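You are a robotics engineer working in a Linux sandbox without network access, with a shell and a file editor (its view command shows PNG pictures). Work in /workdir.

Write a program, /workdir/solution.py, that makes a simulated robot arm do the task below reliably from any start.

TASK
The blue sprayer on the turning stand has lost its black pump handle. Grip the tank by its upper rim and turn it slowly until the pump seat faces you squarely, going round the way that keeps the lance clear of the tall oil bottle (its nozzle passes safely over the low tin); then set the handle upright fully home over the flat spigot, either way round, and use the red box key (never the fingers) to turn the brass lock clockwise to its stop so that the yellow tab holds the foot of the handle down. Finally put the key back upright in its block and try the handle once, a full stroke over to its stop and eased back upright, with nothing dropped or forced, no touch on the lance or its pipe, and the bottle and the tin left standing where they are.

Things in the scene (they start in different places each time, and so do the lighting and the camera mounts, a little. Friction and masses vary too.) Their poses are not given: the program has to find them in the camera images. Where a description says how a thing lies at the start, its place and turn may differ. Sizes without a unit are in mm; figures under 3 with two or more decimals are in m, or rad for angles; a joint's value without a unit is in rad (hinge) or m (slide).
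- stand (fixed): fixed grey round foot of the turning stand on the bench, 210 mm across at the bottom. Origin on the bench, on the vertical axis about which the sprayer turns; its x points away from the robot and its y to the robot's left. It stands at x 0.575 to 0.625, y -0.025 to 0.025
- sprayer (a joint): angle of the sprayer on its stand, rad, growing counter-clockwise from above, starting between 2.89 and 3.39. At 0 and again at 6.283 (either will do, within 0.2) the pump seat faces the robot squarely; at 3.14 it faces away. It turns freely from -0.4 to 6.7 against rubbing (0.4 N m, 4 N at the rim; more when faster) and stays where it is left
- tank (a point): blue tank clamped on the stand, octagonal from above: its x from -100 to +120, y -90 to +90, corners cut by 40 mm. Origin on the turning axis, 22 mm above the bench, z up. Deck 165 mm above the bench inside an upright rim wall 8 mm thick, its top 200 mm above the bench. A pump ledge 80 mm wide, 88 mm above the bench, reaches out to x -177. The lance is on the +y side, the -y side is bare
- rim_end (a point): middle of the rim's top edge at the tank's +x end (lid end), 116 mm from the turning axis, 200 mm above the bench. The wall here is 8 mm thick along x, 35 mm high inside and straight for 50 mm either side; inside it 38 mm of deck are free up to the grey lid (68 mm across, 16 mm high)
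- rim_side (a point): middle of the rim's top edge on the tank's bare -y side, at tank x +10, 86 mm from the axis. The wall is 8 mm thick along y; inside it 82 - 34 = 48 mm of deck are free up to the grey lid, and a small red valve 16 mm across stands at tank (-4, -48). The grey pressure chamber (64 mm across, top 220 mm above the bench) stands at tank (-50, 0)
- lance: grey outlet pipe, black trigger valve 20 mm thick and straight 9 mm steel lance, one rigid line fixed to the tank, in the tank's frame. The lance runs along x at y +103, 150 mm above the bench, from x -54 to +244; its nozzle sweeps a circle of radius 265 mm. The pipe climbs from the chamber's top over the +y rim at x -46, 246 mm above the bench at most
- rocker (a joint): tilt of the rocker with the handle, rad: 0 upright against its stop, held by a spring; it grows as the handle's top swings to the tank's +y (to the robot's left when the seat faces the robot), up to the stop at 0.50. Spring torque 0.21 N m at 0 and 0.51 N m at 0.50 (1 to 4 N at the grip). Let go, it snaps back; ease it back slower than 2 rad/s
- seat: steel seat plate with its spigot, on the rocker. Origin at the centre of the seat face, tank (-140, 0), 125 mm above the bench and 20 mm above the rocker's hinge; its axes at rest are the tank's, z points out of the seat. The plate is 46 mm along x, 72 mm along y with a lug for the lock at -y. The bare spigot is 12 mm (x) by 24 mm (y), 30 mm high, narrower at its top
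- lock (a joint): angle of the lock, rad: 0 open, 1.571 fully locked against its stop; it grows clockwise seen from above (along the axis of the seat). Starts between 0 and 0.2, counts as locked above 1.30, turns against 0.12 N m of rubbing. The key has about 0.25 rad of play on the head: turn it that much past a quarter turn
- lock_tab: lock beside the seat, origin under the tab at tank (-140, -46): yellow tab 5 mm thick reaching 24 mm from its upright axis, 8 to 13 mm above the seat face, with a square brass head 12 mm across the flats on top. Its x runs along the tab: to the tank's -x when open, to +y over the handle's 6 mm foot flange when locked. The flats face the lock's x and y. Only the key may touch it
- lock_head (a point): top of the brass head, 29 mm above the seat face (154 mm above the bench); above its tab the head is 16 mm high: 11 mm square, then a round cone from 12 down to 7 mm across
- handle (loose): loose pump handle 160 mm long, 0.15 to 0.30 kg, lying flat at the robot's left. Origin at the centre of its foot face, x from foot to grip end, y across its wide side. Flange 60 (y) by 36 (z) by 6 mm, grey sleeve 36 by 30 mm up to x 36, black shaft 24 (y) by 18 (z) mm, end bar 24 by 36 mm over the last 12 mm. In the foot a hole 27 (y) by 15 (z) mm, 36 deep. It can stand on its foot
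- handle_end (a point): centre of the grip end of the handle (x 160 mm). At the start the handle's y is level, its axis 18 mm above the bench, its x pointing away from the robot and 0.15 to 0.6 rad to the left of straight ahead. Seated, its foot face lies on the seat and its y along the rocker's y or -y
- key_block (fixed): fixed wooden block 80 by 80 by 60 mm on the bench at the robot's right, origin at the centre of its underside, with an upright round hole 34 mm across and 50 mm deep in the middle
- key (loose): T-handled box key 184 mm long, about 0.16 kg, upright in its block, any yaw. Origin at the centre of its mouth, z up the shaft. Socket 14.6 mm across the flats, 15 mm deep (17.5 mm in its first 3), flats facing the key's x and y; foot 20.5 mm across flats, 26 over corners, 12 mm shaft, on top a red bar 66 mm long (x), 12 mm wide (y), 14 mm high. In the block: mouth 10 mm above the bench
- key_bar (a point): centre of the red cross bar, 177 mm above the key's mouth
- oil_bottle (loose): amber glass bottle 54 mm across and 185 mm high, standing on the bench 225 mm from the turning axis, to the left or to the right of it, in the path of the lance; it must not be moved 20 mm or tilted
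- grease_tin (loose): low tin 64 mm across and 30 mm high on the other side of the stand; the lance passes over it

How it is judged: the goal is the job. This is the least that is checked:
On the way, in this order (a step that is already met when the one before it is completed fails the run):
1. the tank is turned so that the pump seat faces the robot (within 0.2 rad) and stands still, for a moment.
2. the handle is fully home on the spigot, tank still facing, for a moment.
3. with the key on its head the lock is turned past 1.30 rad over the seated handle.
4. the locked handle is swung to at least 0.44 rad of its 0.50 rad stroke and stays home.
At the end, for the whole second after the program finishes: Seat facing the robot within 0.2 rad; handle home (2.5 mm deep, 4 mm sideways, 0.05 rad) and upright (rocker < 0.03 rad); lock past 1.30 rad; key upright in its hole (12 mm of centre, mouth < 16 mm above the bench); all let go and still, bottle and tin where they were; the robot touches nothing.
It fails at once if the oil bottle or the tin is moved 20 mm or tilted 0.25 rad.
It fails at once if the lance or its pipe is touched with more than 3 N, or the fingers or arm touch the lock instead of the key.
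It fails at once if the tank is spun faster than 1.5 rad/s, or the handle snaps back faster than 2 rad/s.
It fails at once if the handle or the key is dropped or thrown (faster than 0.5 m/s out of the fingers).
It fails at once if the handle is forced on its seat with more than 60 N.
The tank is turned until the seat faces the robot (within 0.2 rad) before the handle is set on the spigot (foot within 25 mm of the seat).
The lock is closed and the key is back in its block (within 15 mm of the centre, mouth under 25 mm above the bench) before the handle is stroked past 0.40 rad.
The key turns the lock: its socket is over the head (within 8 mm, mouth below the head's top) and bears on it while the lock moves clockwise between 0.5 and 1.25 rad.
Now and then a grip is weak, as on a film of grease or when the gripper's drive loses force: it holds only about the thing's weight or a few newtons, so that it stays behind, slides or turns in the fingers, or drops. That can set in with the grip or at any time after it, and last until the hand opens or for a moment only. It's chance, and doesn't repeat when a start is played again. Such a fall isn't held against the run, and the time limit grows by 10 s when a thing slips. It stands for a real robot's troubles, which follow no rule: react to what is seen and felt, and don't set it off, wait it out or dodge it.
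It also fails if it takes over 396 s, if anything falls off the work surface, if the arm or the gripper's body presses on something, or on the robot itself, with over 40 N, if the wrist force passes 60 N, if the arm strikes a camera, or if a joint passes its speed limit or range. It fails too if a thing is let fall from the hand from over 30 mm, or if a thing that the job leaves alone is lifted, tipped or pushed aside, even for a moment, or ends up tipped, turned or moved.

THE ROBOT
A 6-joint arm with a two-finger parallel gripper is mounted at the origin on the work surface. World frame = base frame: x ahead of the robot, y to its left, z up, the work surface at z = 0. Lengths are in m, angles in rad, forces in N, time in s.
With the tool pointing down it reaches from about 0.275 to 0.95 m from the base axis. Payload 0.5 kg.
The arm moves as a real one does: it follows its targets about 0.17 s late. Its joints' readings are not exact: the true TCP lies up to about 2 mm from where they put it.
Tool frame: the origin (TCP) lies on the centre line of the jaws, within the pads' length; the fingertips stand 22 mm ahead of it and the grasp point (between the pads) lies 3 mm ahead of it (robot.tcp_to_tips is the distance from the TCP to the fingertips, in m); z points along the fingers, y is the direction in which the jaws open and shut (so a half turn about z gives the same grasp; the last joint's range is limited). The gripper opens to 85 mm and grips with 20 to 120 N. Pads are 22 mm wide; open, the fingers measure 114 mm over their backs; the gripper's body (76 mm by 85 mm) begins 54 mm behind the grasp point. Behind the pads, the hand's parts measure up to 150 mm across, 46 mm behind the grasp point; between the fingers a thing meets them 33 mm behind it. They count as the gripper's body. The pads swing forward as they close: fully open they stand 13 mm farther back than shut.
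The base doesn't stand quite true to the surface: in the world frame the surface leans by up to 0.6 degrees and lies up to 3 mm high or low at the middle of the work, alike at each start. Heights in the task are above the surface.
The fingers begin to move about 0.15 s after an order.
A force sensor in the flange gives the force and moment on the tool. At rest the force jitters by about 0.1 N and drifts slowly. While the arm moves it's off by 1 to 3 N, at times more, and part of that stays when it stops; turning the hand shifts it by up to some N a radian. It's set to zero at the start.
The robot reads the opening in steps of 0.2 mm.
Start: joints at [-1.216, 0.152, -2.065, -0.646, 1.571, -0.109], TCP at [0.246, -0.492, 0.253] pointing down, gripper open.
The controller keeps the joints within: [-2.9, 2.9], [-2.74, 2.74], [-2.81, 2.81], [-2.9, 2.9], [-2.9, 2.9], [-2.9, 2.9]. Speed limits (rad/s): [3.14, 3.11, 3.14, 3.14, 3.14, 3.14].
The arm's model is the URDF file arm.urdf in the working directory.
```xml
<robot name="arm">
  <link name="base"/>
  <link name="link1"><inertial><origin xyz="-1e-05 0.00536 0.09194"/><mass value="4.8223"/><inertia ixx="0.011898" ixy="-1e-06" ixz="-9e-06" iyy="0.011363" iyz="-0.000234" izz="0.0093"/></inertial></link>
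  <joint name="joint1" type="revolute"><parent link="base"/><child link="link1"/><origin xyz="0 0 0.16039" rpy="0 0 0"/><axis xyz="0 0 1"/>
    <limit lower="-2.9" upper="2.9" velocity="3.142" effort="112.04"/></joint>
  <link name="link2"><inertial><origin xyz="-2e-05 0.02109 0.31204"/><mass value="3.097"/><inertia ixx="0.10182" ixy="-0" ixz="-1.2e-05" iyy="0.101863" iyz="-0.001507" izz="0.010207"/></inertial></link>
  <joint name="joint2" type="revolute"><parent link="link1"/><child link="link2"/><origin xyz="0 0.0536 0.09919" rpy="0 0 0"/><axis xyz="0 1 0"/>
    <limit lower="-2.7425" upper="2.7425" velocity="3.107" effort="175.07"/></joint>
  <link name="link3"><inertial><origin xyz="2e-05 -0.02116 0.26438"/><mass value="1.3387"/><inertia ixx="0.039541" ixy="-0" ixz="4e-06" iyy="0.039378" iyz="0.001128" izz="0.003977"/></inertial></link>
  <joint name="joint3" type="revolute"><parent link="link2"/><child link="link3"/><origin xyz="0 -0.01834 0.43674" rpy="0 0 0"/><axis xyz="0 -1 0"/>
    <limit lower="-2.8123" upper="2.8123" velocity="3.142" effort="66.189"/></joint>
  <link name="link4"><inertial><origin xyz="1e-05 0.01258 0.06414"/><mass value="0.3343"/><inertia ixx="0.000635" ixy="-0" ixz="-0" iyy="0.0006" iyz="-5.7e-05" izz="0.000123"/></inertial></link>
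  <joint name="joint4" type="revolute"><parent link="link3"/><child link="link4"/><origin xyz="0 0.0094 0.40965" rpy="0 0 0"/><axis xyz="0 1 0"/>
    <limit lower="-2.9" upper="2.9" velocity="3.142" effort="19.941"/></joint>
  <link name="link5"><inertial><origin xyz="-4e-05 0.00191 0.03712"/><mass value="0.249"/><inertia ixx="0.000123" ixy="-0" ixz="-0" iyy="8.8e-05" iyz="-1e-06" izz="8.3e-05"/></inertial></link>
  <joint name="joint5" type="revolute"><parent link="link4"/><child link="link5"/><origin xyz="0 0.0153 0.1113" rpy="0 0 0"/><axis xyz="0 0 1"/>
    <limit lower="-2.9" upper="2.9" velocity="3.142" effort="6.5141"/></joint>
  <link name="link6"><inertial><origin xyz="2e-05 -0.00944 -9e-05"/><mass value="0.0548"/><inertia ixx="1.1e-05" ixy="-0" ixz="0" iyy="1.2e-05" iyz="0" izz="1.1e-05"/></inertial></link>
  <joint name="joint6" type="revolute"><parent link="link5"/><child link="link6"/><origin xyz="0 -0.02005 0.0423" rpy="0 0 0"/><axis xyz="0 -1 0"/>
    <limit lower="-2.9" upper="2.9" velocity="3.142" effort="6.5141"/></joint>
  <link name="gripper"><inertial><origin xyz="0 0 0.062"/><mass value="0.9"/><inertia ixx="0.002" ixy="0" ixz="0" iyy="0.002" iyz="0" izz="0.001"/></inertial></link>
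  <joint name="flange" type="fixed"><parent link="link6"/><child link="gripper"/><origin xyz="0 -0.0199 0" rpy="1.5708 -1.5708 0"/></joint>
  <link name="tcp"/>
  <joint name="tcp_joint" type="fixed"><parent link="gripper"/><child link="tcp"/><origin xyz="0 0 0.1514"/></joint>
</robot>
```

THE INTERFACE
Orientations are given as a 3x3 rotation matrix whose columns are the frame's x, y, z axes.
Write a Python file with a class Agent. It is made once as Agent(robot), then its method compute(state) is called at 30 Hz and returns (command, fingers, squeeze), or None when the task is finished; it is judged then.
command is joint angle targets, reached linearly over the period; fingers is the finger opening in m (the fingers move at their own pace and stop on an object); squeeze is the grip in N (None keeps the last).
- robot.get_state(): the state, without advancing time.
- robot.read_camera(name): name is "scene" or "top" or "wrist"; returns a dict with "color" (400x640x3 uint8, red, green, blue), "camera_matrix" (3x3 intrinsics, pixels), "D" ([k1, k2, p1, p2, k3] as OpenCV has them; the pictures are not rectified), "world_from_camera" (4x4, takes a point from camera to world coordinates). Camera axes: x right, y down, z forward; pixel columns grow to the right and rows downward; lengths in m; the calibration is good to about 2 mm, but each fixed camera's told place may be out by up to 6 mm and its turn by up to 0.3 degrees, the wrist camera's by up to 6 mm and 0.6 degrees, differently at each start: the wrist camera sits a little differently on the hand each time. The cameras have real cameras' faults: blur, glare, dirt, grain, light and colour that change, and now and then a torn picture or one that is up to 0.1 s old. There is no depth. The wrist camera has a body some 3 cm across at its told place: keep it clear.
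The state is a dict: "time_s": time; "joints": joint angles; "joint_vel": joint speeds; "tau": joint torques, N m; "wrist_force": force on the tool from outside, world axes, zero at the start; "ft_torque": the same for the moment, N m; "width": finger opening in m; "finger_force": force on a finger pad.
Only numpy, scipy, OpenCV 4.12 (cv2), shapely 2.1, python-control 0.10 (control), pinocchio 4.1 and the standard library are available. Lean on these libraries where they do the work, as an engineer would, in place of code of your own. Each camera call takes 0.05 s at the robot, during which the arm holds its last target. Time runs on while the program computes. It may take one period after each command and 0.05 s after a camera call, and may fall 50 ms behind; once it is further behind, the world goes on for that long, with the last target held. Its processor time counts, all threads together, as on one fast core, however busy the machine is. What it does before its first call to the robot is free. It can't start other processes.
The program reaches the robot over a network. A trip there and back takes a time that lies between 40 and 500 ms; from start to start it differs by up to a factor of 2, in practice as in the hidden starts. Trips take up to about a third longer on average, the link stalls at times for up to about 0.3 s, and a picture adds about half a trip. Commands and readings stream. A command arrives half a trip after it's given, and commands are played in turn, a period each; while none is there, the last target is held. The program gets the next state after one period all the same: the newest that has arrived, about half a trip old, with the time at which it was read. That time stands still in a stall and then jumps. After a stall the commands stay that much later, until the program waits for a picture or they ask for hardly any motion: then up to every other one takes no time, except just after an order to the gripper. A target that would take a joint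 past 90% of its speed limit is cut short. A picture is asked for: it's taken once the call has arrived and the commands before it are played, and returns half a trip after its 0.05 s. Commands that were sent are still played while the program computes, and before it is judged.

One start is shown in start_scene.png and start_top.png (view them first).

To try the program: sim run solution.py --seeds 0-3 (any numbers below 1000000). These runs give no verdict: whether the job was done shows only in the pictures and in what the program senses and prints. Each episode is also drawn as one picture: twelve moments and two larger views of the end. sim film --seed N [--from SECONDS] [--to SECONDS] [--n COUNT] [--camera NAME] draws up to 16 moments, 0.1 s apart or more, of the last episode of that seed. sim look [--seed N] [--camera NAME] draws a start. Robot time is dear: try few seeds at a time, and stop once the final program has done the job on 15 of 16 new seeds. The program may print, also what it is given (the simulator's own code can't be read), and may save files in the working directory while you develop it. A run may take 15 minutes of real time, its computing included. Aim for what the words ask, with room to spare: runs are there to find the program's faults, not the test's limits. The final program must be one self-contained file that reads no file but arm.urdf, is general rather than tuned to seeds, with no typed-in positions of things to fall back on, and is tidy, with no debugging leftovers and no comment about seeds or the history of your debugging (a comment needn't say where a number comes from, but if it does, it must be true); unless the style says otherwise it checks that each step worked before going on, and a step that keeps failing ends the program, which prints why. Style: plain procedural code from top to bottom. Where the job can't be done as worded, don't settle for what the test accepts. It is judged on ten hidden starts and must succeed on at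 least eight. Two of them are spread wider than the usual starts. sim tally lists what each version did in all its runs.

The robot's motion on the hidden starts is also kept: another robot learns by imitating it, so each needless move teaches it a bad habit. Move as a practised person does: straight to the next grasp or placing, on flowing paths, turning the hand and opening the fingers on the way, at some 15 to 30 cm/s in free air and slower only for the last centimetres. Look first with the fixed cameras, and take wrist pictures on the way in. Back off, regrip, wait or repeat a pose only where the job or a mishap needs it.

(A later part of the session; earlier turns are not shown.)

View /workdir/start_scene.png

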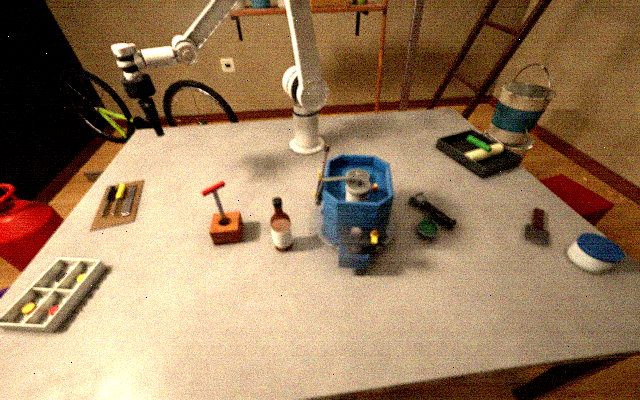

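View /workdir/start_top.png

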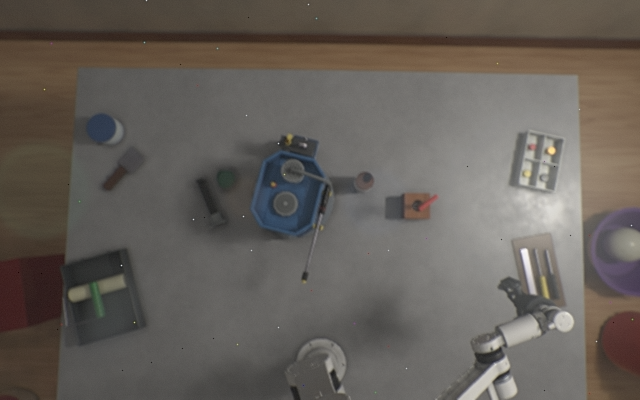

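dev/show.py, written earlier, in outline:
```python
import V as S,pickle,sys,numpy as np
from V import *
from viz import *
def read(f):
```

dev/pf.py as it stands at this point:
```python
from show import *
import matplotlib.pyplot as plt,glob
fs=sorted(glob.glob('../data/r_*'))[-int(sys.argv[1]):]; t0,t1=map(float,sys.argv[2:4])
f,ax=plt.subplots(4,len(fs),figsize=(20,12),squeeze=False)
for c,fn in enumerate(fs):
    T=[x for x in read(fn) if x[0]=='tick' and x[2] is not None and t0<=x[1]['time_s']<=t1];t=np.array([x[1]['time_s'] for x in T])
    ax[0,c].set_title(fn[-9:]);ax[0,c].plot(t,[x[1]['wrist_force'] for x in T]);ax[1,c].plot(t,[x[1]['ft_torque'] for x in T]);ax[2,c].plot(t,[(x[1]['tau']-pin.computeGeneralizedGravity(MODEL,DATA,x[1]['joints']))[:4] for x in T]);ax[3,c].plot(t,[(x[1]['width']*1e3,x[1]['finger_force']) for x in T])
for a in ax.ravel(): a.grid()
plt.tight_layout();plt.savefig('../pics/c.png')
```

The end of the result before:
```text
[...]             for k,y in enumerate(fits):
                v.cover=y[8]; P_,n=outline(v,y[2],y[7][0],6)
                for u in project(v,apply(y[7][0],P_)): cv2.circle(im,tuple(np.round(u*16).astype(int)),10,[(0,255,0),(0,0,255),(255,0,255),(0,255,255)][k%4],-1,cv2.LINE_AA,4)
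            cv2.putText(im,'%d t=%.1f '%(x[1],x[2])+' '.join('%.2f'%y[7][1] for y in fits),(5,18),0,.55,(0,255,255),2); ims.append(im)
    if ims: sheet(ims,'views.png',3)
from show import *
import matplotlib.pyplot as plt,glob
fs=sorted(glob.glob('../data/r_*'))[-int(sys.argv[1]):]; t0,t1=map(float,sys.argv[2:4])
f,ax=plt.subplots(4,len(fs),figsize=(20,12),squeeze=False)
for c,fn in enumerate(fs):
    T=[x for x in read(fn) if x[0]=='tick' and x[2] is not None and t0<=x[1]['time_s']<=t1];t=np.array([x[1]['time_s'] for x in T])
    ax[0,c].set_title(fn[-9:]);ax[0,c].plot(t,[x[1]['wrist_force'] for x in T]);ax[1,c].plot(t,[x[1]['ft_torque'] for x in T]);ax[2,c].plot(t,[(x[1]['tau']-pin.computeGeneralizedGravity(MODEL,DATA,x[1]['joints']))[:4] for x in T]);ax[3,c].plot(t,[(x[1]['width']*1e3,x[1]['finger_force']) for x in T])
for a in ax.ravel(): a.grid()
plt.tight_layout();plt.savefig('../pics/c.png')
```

```bash
cd /workdir/dev; cat > t20.py <<'E'
from show import *
import glob
fs=sorted(glob.glob('../data/r_*'))[-int(sys.argv[1]):]
for fn in fs:
    L=read(fn); vt={x[1]:x[2] for x in L if x[0]=='view'}
    print(fn)
    tank=None
    for x in L:
        if x[0]!='fit': continue
        t=vt[x[1]]; n=len(x[2]); pose,q=x[7]
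        if n==len(RIM[2:])+5: tank=pose; print('  %.1f tank'%t,(coords(pose)*1e3)[:4].round(1),round(q,2))
        elif n==4 and tank is not None and x[9] is not None and abs(x[2][0].points[:,1].max()-.03)<1e-6 :
            print('  %.1f   handle rel seat'%t,(coords(inv(tank@SEAT)@pose@inv(UPRIGHT))*1e3).round(1),round(q,2), 'grasp',(coords(inv(pose)@x[9])*1e3).round(1))
E
python t20.py 8
```

```text
../data/r_1799218445_2705.pkl
  24.0 tank [547.5  14.3   1.7  13.7] 0.76
  27.4   handle rel seat [  3.3   0.1  27.6   2.2 -12.5  -0.5] 0.91 grasp [ 1.265e+02  1.000e-01  5.300e+00 -4.600e+00  9.493e+02 -5.900e+00]
  29.0   handle rel seat [ 1.5  0.4 41.6  2.8 -5.1 -0.6] 0.99 grasp [ 1.275e+02 -2.000e-01  5.600e+00 -7.200e+00  9.500e+02 -8.200e+00]
  32.8   handle rel seat [ 1.8  0.2 20.8  0.2  0.9  1. ] 0.99 grasp [ 1.273e+02 -2.000e-01  5.900e+00 -7.200e+00  9.510e+02 -8.800e+00]
  35.6   handle rel seat [  5.7  -0.5   1.9   0.3 -12.3  -0.8] 0.98 grasp [126.8  -0.    6.   -6.1 953.1  -8.6]
  44.1 tank [547.7  14.5   1.3  12.1] 0.84
  56.3 tank [ 5.48e+02  1.41e+01 -2.00e-01  6.80e+00] 0.86
  66.2 tank [546.8  15.8  -1.2  18.9] 0.84
  66.2   handle rel seat [  2.1  -0.3   2.5 -13.  -10.7   6.6] 0.82 grasp [ 2.0880e+02 -2.3800e+01 -1.4000e+00 -3.1331e+03  1.5602e+03 -3.1397e+03]
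  75.0 tank [546.7  15.7  -2.5   8.1] 0.9
  75.0   handle rel seat [ 2.3  0.9  4.6 10.8 -9.4  8. ] 0.81 grasp [ 2.0680e+02 -1.8000e+00 -2.0000e-01 -3.1224e+03  1.5604e+03 -3.1304e+03]
../data/r_1799218445_2707.pkl
  24.6 tank [597.5  22.2   1.1  15.9] 0.63
  29.7   handle rel seat [ 1.1 -0.   1.   4.6 -5.2 -0.7] 0.7 grasp [ 6.530e+01  1.000e-01  5.900e+00 -5.100e+00  7.136e+02 -5.600e+00]
  39.1 tank [597.8  23.5   2.   16.8] 0.83
  49.3 tank [598.2  23.1   0.8  10.5] 0.92
  59.8 tank [597.4  23.9   1.7  18. ] 0.83
  59.8   handle rel seat [ 1.4  0.6  1.6  2.6  0.5 13.7] 0.9 grasp [ 2.0820e+02 -2.3000e+01  8.0000e-01 -1.4420e+03  1.5598e+03 -1.4558e+03]
  69.1 tank [597.4  23.8   1.8  -3.1] 0.8
  69.1   handle rel seat [ 0.8 -1.4 -0.1 22.9 -2.  11.8] 0.86 grasp [ 2.0930e+02 -4.0000e-01 -1.1000e+00 -2.5378e+03  1.5675e+03 -2.5497e+03]
../data/r_1799218445_2708.pkl
  25.2 tank [620.  -67.8  -2.1   5.2] 0.82
  30.2   handle rel seat [ 0.2  0.1  2.7  4.3  2.4 -2.4] 0.83 grasp [ 1.122e+02 -5.000e-01  6.700e+00 -7.700e+00  8.501e+02 -1.050e+01]
  31.4   handle rel seat [ 0.4 -0.1  3.7  3.7  0.  -2.2] 0.88 grasp [ 1.111e+02 -3.000e-01  5.700e+00 -5.700e+00  8.365e+02 -1.140e+01]
  41.0 tank [618.4 -65.   -0.8  10.6] 0.85
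  50.8 tank [618.7 -65.   -0.7   4.9] 0.93
  61.6 tank [ 6.185e+02 -6.540e+01  4.000e-01  8.800e+00] 0.85
  61.6   handle rel seat [  1.3  -0.9   1.7 -11.9   1.5  10.4] 0.88 grasp [ 2.0760e+02 -2.1400e+01  1.1000e+00  1.3482e+03  1.5633e+03  1.3379e+03]
  70.7 tank [ 6.185e+02 -6.550e+01  4.000e-01  5.900e+00] 0.82
  70.7   handle rel seat [1.4 0.8 1.3 3.1 1.9 9.8] 0.9 grasp [ 2.0780e+02 -1.5000e+00  4.0000e-01 -2.5770e+02  1.5699e+03 -2.6710e+02]
../data/r_1799218445_2711.pkl
  24.4 tank [574.3  47.6   0.8   8.5] 0.78
  30.2   handle rel seat [-0.6 -0.   1.6  2.4  1.  -4.3] 0.92 grasp [ 1.10e+02 -6.00e-01  5.50e+00 -8.80e+00  8.62e+02 -7.90e+00]
  38.7 tank [574.   47.9   0.9   4.8] 0.81
  48.3 tank [5.74e+02 4.77e+01 5.00e-01 1.60e+00] 0.89
  58.5 tank [573.9  47.9   1.2   4.7] 0.8
  58.5   handle rel seat [ 0.5 -1.2  2.1 20.6 -0.1  9.1] 0.83 grasp [ 2.0710e+02 -2.2000e+01  1.5000e+00 -1.6231e+03  1.5460e+03 -1.6318e+03]
  67.5 tank [ 5.74e+02  4.79e+01  1.40e+00 -1.00e-01] 0.81
  67.5   handle rel seat [ 1.5  0.7  1.6 10.4  0.2  7.8] 0.9 grasp [ 2.0790e+02 -2.3000e+00  1.3000e+00 -1.7019e+03  1.5650e+03 -1.7096e+03]
../data/r_1799218555_5999.pkl
  24.3 tank [548.5 -54.6   1.3   6.7] 0.65
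  29.1   handle rel seat [ 0.1 -0.1  0.1  3.4  4.1  0. ] 0.9 grasp [ 1.124e+02 -3.000e-01  5.700e+00 -6.800e+00  8.618e+02 -9.100e+00]
  38.0 tank [548.5 -55.1   1.8   2.8] 0.83
  47.7 tank [ 5.491e+02 -5.490e+01  3.000e-01 -4.700e+00] 0.87
  58.0 tank [ 5.481e+02 -5.470e+01  6.000e-01  2.000e-01] 0.87
  58.0   handle rel seat [ 1.9  0.4  2.5 -4.4 -3.8 13.5] 0.85 grasp [ 2.0750e+02 -2.2500e+01 -3.0000e-01 -2.8567e+03  1.5666e+03 -2.8698e+03]
  66.9 tank [548.1 -54.6   0.6  -3.4] 0.91
  66.9   handle rel seat [ 2.   1.4  1.8  4.9 -4.6 12.8] 0.89 grasp [ 2.0810e+02 -9.0000e-01 -3.0000e-01 -2.8923e+03  1.5651e+03 -2.9048e+03]
../data/r_1799218566_6210.pkl
  25.2 tank [518.7 130.2   1.8  21.8] 0.79
  30.3   handle rel seat [  2.9   0.4   0.6   1.2 -10.6   1.6] 1.0 grasp [ 1.260e+02 -4.000e-01  5.300e+00 -5.400e+00  9.689e+02 -5.000e+00]
  40.6 tank [519.1 130.8   1.9  22.6] 0.79
  50.6 tank [5.194e+02 1.306e+02 4.000e-01 1.790e+01] 0.9
  62.3 tank [518.  132.   -1.   30.2] 0.84
  62.3   handle rel seat [ 2.4  0.1  4.6 -5.2 -3.7 11.7] 0.79 grasp [ 2.0810e+02 -2.2900e+01  5.0000e-01 -1.7481e+03  1.5621e+03 -1.7591e+03]
  71.8 tank [5.184e+02 1.305e+02 2.000e-01 7.000e-01] 0.86
  71.8   handle rel seat [ 1.2  0.5  1.7 31.5 -5.9  8.3] 0.8 grasp [ 2.0910e+02 -3.1000e+00 -1.3000e+00 -2.8511e+03  1.5636e+03 -2.8595e+03]
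../data/r_1799218568_6276.pkl
  24.5 tank [577.2 -12.9   1.   15.4] 0.78
  28.3   handle rel seat [  3.    0.3  27.1   0.3 -10.1  -0. ] 0.89 grasp [ 1.104e+02 -2.000e-01  6.000e+00  3.500e+00  8.989e+02  3.400e+00]
  29.9   handle rel seat [ 0.9  0.2 42.3 -1.1  0.9  0.8] 0.86 grasp [ 1.106e+02 -2.000e-01  6.100e+00  3.800e+00  8.966e+02  3.600e+00]
  33.5   handle rel seat [ 2.4 -0.5 26.6  0.4  6.1 -0.9] 0.9 grasp [ 1.106e+02 -3.000e-01  6.100e+00  3.400e+00  8.836e+02  2.800e+00]
  35.2   handle rel seat [ 0.7  0.1 45.6  2.3 13.7  0.7] 0.89 grasp [ 1.109e+02 -3.000e-01  6.200e+00  1.900e+00  8.834e+02  2.000e-01]
  39.7   handle rel seat [-4.8  0.1  1.   1.3 21.5  0.5] 0.88 grasp [ 1.103e+02 -2.000e-01  5.100e+00  2.700e+00  8.534e+02 -5.000e-01]
  49.0 tank [577.7 -12.9   1.6  10.2] 0.82
  61.0 tank [ 5.782e+02 -1.360e+01  5.000e-01  1.800e+00] 0.84
  71.5 tank [577.  -12.9   1.    9.3] 0.8
  71.5   handle rel seat [ 0.3  0.1  2.2 -1.7 -5.  13.5] 0.78 grasp [  207.7   -22.4    -2.3 -2209.5  1562.6 -2222.7]
  80.5 tank [577.1 -13.    0.9   6.2] 0.88
  80.5   handle rel seat [ 1.8  1.2  1.7 -0.5 -5.7 11.7] 0.77 grasp [ 2.0840e+02 -1.0000e+00  1.1000e+00  2.5566e+03  1.5643e+03  2.5450e+03]
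../data/r_1799218571_6373.pkl
  24.1 tank [601.5 -54.1   1.   25.4] 0.73
  29.0   handle rel seat [ 0.2 -0.   0.1  4.3  2.3  0.4] 0.91 grasp [ 1.089e+02 -6.000e-01  6.300e+00 -1.570e+01  8.539e+02 -1.400e+01]
  38.2 tank [ 6.011e+02 -5.420e+01  4.000e-01  1.800e+01] 0.82
  49.7 tank [ 6.016e+02 -5.420e+01  2.000e-01  1.220e+01] 0.9
  60.2 tank [601.  -54.3   0.7  18.9] 0.88
  60.2   handle rel seat [ 0.8  0.2  2.2  1.9  2.6 12.7] 0.82 grasp [ 2.0800e+02 -2.2100e+01  1.1000e+00 -1.2192e+03  1.5608e+03 -1.2321e+03]
  68.9 tank [601.1 -54.2   1.   16.5] 0.89
  68.9   handle rel seat [ 1.6  1.2  0.9  7.2  1.2 10.9] 0.83 grasp [ 2.0850e+02 -1.0000e+00  8.0000e-01 -1.4998e+03  1.5661e+03 -1.5104e+03]
```

```bash
cd /workdir/dev; cat > t21.py <<'E'
from show import *
import matplotlib.pyplot as plt
runs=[('../data/r_1799218445_2705.pkl',24.5,37),('../data/r_1799218568_6276.pkl',25,41),('../data/r_1799218445_2708.pkl',25.5,32)]
f,ax=plt.subplots(4,len(runs),figsize=(20,12),squeeze=False)
for c,(fn,t0,t1) in enumerate(runs):
    L=read(fn); vt={x[1]:x[2] for x in L if x[0]=='view'}
    G=[(vt[x[1]],inv(x[7][0])@x[9]) for x in L if x[0]=='fit' and len(x[2])==4 and x[9] is not None and abs(x[2][0].points[:,1].max()-.03)<1e-6 and 23<vt[x[1]]<t1]
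    print([(round(t,1),(coords(g)*1e3).round(1)[[0,2,4]]) for t,g in G])
    T=[x for x in L if x[0]=='tick' and x[2] is not None and t0<=x[1]['time_s']<=t1];t=np.array([x[1]['time_s'] for x in T])
    H=np.array([hand_pose(x[1]['joints']) for x in T]); foot=np.array([(h@inv(G[0][1]))[:3,3] for h in H]); cmd=np.array([(x[3]@inv(G[0][1]))[:3,3] for x in T])
    F=np.array([x[1]['wrist_force'] for x in T]);M=np.array([x[1]['ft_torque'] for x in T])
    S=np.array([apply(h,(0,0,SENSOR_HEIGHT)) for h in H]); Mf=M+np.cross(S-foot,F)
    k=np.searchsorted(t,t0+1.3)
    ax[0,c].plot(t,(foot-cmd[-1])*1e3);ax[0,c].plot(t,(cmd-cmd[-1])*1e3,':');ax[0,c].set_ylim(-8,48)
    ax[1,c].plot(t,F-F[k]);ax[2,c].plot(t,Mf-Mf[k]);ax[3,c].plot(t,M-M[k])
for a in ax.ravel(): a.grid()
plt.tight_layout();plt.savefig('../pics/c.png')
E
python t21.py
```

View /workdir/pics/c.png

```text
[(24.0, array([125.9,   4.6, 944. ])), (27.4, array([126.5,   5.3, 949.3])), (29.0, array([127.5,   5.6, 950. ])), (32.8, array([127.3,   5.9, 951. ])), (35.6, array([126.8,   6. , 953.1]))]
[(24.5, array([110. ,   4.9, 896.6])), (28.3, array([110.4,   6. , 898.9])), (29.9, array([110.6,   6.1, 896.6])), (33.5, array([110.6,   6.1, 883.6])), (35.2, array([110.9,   6.2, 883.4])), (39.7, array([110.3,   5.1, 853.4]))]
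[(25.2, array([114.1,   7. , 861.2])), (30.2, array([112.2,   6.7, 850.1])), (31.4, array([111.1,   5.7, 836.5]))]
```

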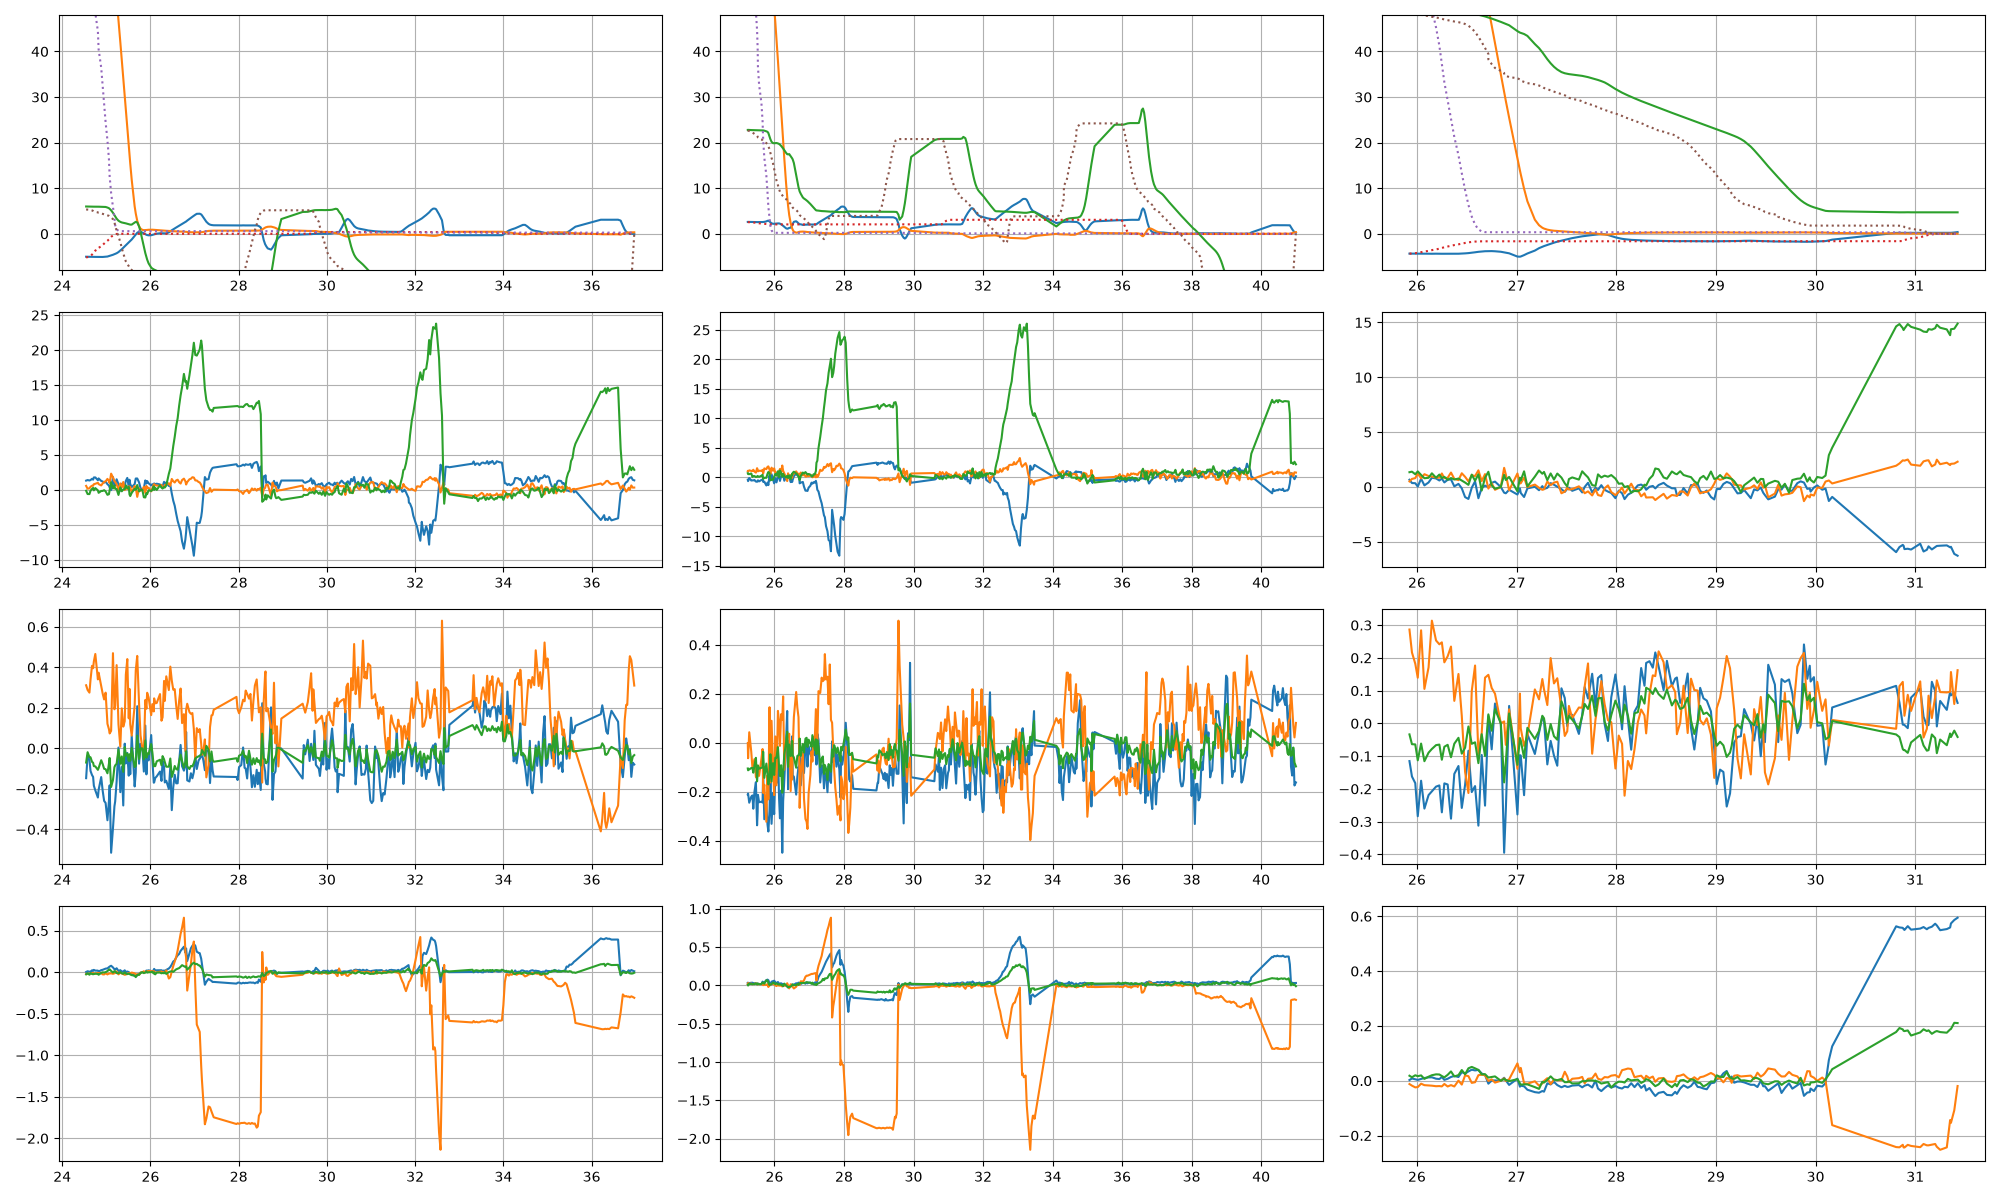

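```bash
cd /workdir/dev; cat > t22.py <<'E'
from show import *
import glob
fs=sorted(glob.glob('../data/r_*'))[-int(sys.argv[1]):]
ims=[]
for fn in fs:
    L=read(fn); V_={x[1]:x for x in L if x[0]=='view'}
    y=[x for x in L if x[0]=='fit' and len(x[2])==4 and x[9] is not None and abs(x[2][0].points[:,1].max()-.03)<1e-6 and x[5] is not None and np.allclose(x[5],x[9])][0]
    x=V_[y[1]]; v=make_view(x[3],x[4]); v.cover=y[8]
    print(fn[-9:], 'guess',(coords(inv(y[3])@y[9])*1e3).round(1),'fit',(coords(inv(y[7][0])@y[9])*1e3).round(1), 'foot shift',((y[7][0]-y[3])[:3,3]*1e3).round(1))
    c=x[3]['color']; im=(255*(c[:,:,::-1]/np.percentile(c,99.5)).clip(0,1)**.7).astype(np.uint8).copy()
    u0=project(v,apply(y[7][0],(0.02,0,0))).astype(int); o=u0-[60,60]; k=4
    im=cv2.resize(im[o[1]:o[1]+120,o[0]:o[0]+120],None,fx=k,fy=k,interpolation=cv2.INTER_CUBIC)
    P_,n=outline(v,y[2],y[7][0],4)
    for u in project(v,apply(y[7][0],P_)): cv2.circle(im,tuple(np.round(((u-o+.5)*k-.5)*16).astype(int)),18,(0,255,0),-1,cv2.LINE_AA,4)
    cv2.putText(im,fn[-9:],(5,18),0,.55,(0,255,255),2); ims.append(im)
sheet(ims,'views.png',4)
E
python t22.py 8
```

View /workdir/pics/views.png

```text
_2705.pkl guess [125.    0.    6.9   0.  960.    0. ] fit [ 1.259e+02  1.000e-01  4.600e+00 -3.000e+00  9.440e+02 -4.000e+00] foot shift [-4.3 -0.1 -1. ]
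_2707.pkl guess [ 65.   -0.    7.8   0.  720.    0. ] fit [ 6.53e+01 -0.00e+00  5.80e+00 -1.80e+00  7.18e+02 -5.00e-01] foot shift [-2.2 -0.1 -0.3]
_2708.pkl guess [110.  -0.   7.   0. 870.   0.] fit [ 1.141e+02 -1.000e-01  7.000e+00 -3.300e+00  8.612e+02 -5.200e+00] foot shift [-0.9  0.2 -4.2]
_2711.pkl guess [110.    0.    7.9   0.  870.    0. ] fit [ 1.136e+02 -2.000e-01  6.000e+00 -2.000e+00  8.627e+02 -4.600e+00] foot shift [-2.7  0.4 -3.7]
_5999.pkl guess [110.   -0.    6.3   0.  870.    0. ] fit [ 1.125e+02 -4.000e-01  6.000e+00 -5.600e+00  8.728e+02 -5.300e+00] foot shift [ 0.   0.2 -2.5]
_6210.pkl guess [125.    0.    7.1   0.  960.    0. ] fit [ 1.260e+02 -4.000e-01  5.000e+00 -3.700e+00  9.656e+02 -2.900e+00] foot shift [-1.4  0.2 -1. ]
_6276.pkl guess [110.    0.    6.7   0.  870.    0. ] fit [ 1.100e+02 -2.000e-01  4.900e+00  1.100e+00  8.966e+02  1.100e+00] foot shift [1.1 0.3 0.2]
_6373.pkl guess [110.    0.    9.1   0.  870.    0. ] fit [ 1.091e+02 -6.000e-01  6.400e+00 -1.320e+01  8.618e+02 -8.400e+00] foot shift [-3.6 -0.2  0.8]
```

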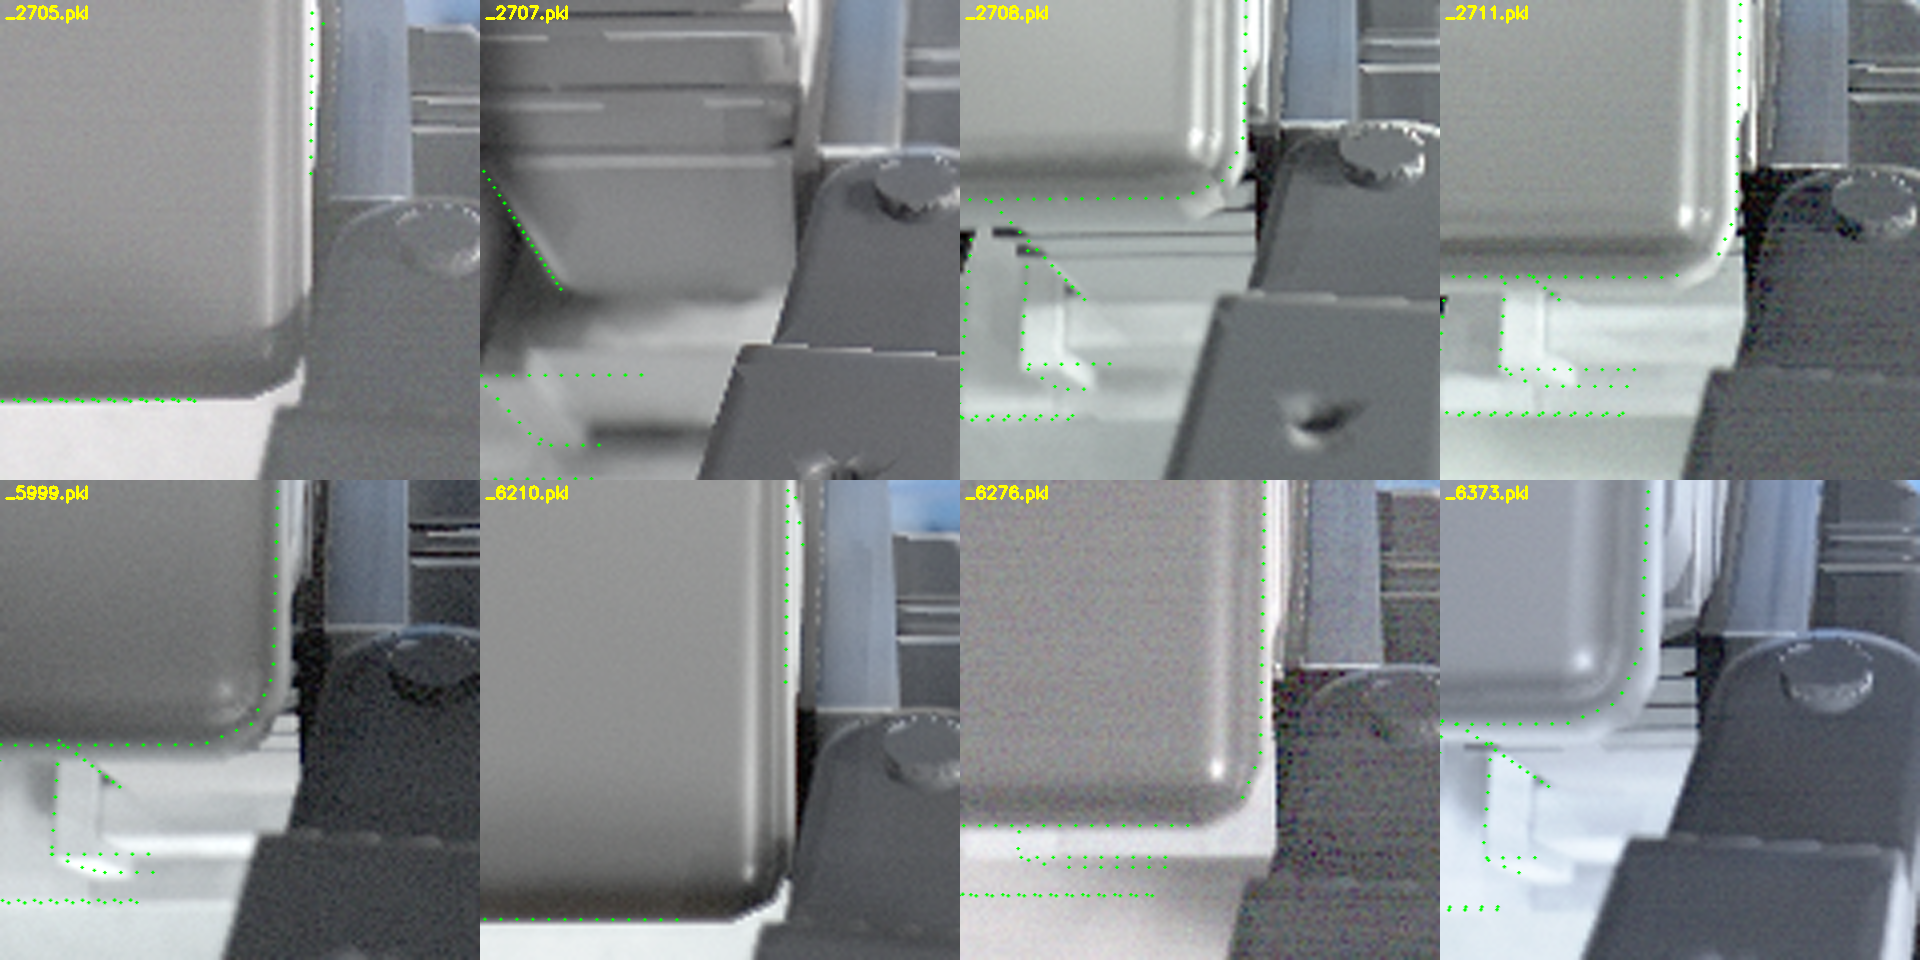

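```bash
cd /workdir/dev; cat > t23.py <<'E'
from show import *
import glob
np.set_printoptions(suppress=True,linewidth=200)
fs=sorted(glob.glob('../data/r_*'))[-int(sys.argv[1]):]
ims=[]
for fn in fs:
    L=read(fn); V_={x[1]:x for x in L if x[0]=='view'}
    ys=[x for x in L if x[0]=='fit' and len(x[2])==4 and x[9] is not None and abs(x[2][0].points[:,1].max()-.03)<1e-6 and x[5] is not None and np.allclose(x[5],x[9])]
    if not ys: continue
    y=ys[0]
    x=V_[y[1]]; v=make_view(x[3],x[4]); v.cover=y[8]
    print(fn[-9:], (coords(inv(y[3])@y[9])*1e3).round(1)[[0,2,4]], 'tries',len(ys))
    for name,parts,sp,spc in (('now',HANDLE,(0.006, 0.001, 0.006, 0.01, 0.03, 0.01),6),('dense',HANDLE,(0.006, 0.001, 0.006, 0.01, 0.03, 0.01),2),('wide',HANDLE,(0.006, 0.001, 0.006, 0.01, 0.07, 0.01),2),('foot',HANDLE[:3]+[part(HANDLE[3].points/MM,False)],(0.003, 0.001, 0.003, 0.01, 0.05, 0.01),2)):
        p,q=fit(v,parts,y[3],sp,y[9],spc)
        print('   ',name,(coords(inv(p)@y[9])*1e3).round(1)[[0,2,4]],'foot',((p-y[7][0])[:3,3]*1e3).round(1),round(q,2))
    c=x[3]['color']; im=(255*(c[:,:,::-1]/np.percentile(c,99.5)).clip(0,1)**.7).astype(np.uint8).copy()
    u0=project(v,apply(y[7][0],(0.02,0,0))).astype(int); o=np.maximum(u0-[150,180],0); k=2
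    im=cv2.resize(im[o[1]:o[1]+240,o[0]:o[0]+240],(480,480),interpolation=cv2.INTER_CUBIC)
    P_,n=outline(v,y[2],y[7][0],4)
    for u in project(v,apply(y[7][0],P_)): cv2.circle(im,tuple(np.round(((u-o+.5)*k-.5)*16).astype(int)),14,(0,255,0),-1,cv2.LINE_AA,4)
    cv2.putText(im,fn[-9:],(5,18),0,.55,(0,255,255),2); ims.append(im)
sheet(ims,'views.png',4)
E
python t23.py 8
```

View /workdir/pics/views.png

```text
_2705.pkl [125.    6.9 960. ] tries 5
    now [125.9   4.6 944. ] foot [0. 0. 0.] 0.88
    dense [125.9   4.6 944.2] foot [ 0.  0. -0.] 0.93
    wide [125.9   4.6 944.1] foot [ 0. -0. -0.] 0.93
    foot [124.9   7.1 923. ] foot [-0.1  0.4  0.9] 0.75
_2707.pkl [ 65.    7.8 720. ] tries 2
    now [ 65.3   5.8 718. ] foot [0. 0. 0.] 0.74
    dense [ 65.5   5.9 717.9] foot [ 0.1 -0.  -0.2] 0.74
    wide [ 65.3   5.8 718.1] foot [0. 0. 0.] 0.72
    foot [ 62.4   7.3 695.2] foot [0.1 0.3 2.7] 0.67
_2708.pkl [110.   7. 870.] tries 3
    now [114.1   7.  861.2] foot [0. 0. 0.] 0.82
    dense [113.9   7.  861.4] foot [0.  0.  0.2] 0.83
    wide [110.1   5.3 873.6] foot [-0.4 -0.7  4.1] 0.87
    foot [110.2   5.1 875.3] foot [-0.3 -0.6  4. ] 0.78
_2711.pkl [110.    7.9 870. ] tries 2
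    now [113.6   6.  862.7] foot [0. 0. 0.] 0.79
    dense [110.2   5.7 864.9] foot [-0.  -0.6  3.5] 0.89
    wide [110.1   5.6 864.8] foot [-0.1 -0.6  3.5] 0.89
    foot [110.4   5.7 862.7] foot [-0.2 -0.5  3.2] 0.72
_5999.pkl [110.    6.3 870. ] tries 2
    now [112.5   6.  872.8] foot [0. 0. 0.] 0.9
    dense [112.6   6.  873.4] foot [ 0.2 -0.  -0.1] 0.88
    wide [112.6   6.1 873.4] foot [ 0.2  0.  -0.1] 0.88
    foot [110.5   5.4 878.4] foot [ 0.1 -0.4  2. ] 0.83
_6210.pkl [125.    7.1 960. ] tries 2
    now [126.    5.  965.6] foot [0. 0. 0.] 1.0
    dense [126.2   5.2 971.8] foot [ 1.   0.  -0.1] 0.99
    wide [ 126.8    6.3 1009.3] foot [ 6.8  0.3 -0.4] 0.99
    foot [125.    7.1 960. ] foot [ 1.4 -0.2  1. ] 0.0
_6276.pkl [110.    6.7 870. ] tries 6
    now [110.    4.9 896.6] foot [0. 0. 0.] 0.8
    dense [110.    4.9 897.8] foot [0.2 0.2 0. ] 0.8
    wide [110.3   6.1 924.6] foot [ 4.3  0.2 -0. ] 0.97
    foot [109.7   5.7 929.3] foot [4.3 0.2 0.6] 0.93
_6373.pkl [110.    9.1 870. ] tries 2
    now [109.1   6.4 861.8] foot [0. 0. 0.] 0.88
    dense [109.2   6.3 859.9] foot [-0.3 -0.1 -0. ] 0.88
    wide [109.2   6.3 859.9] foot [-0.3 -0.1 -0. ] 0.88
    foot [110.    6.4 857.4] foot [-0.5  0.1 -0.9] 0.74
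```

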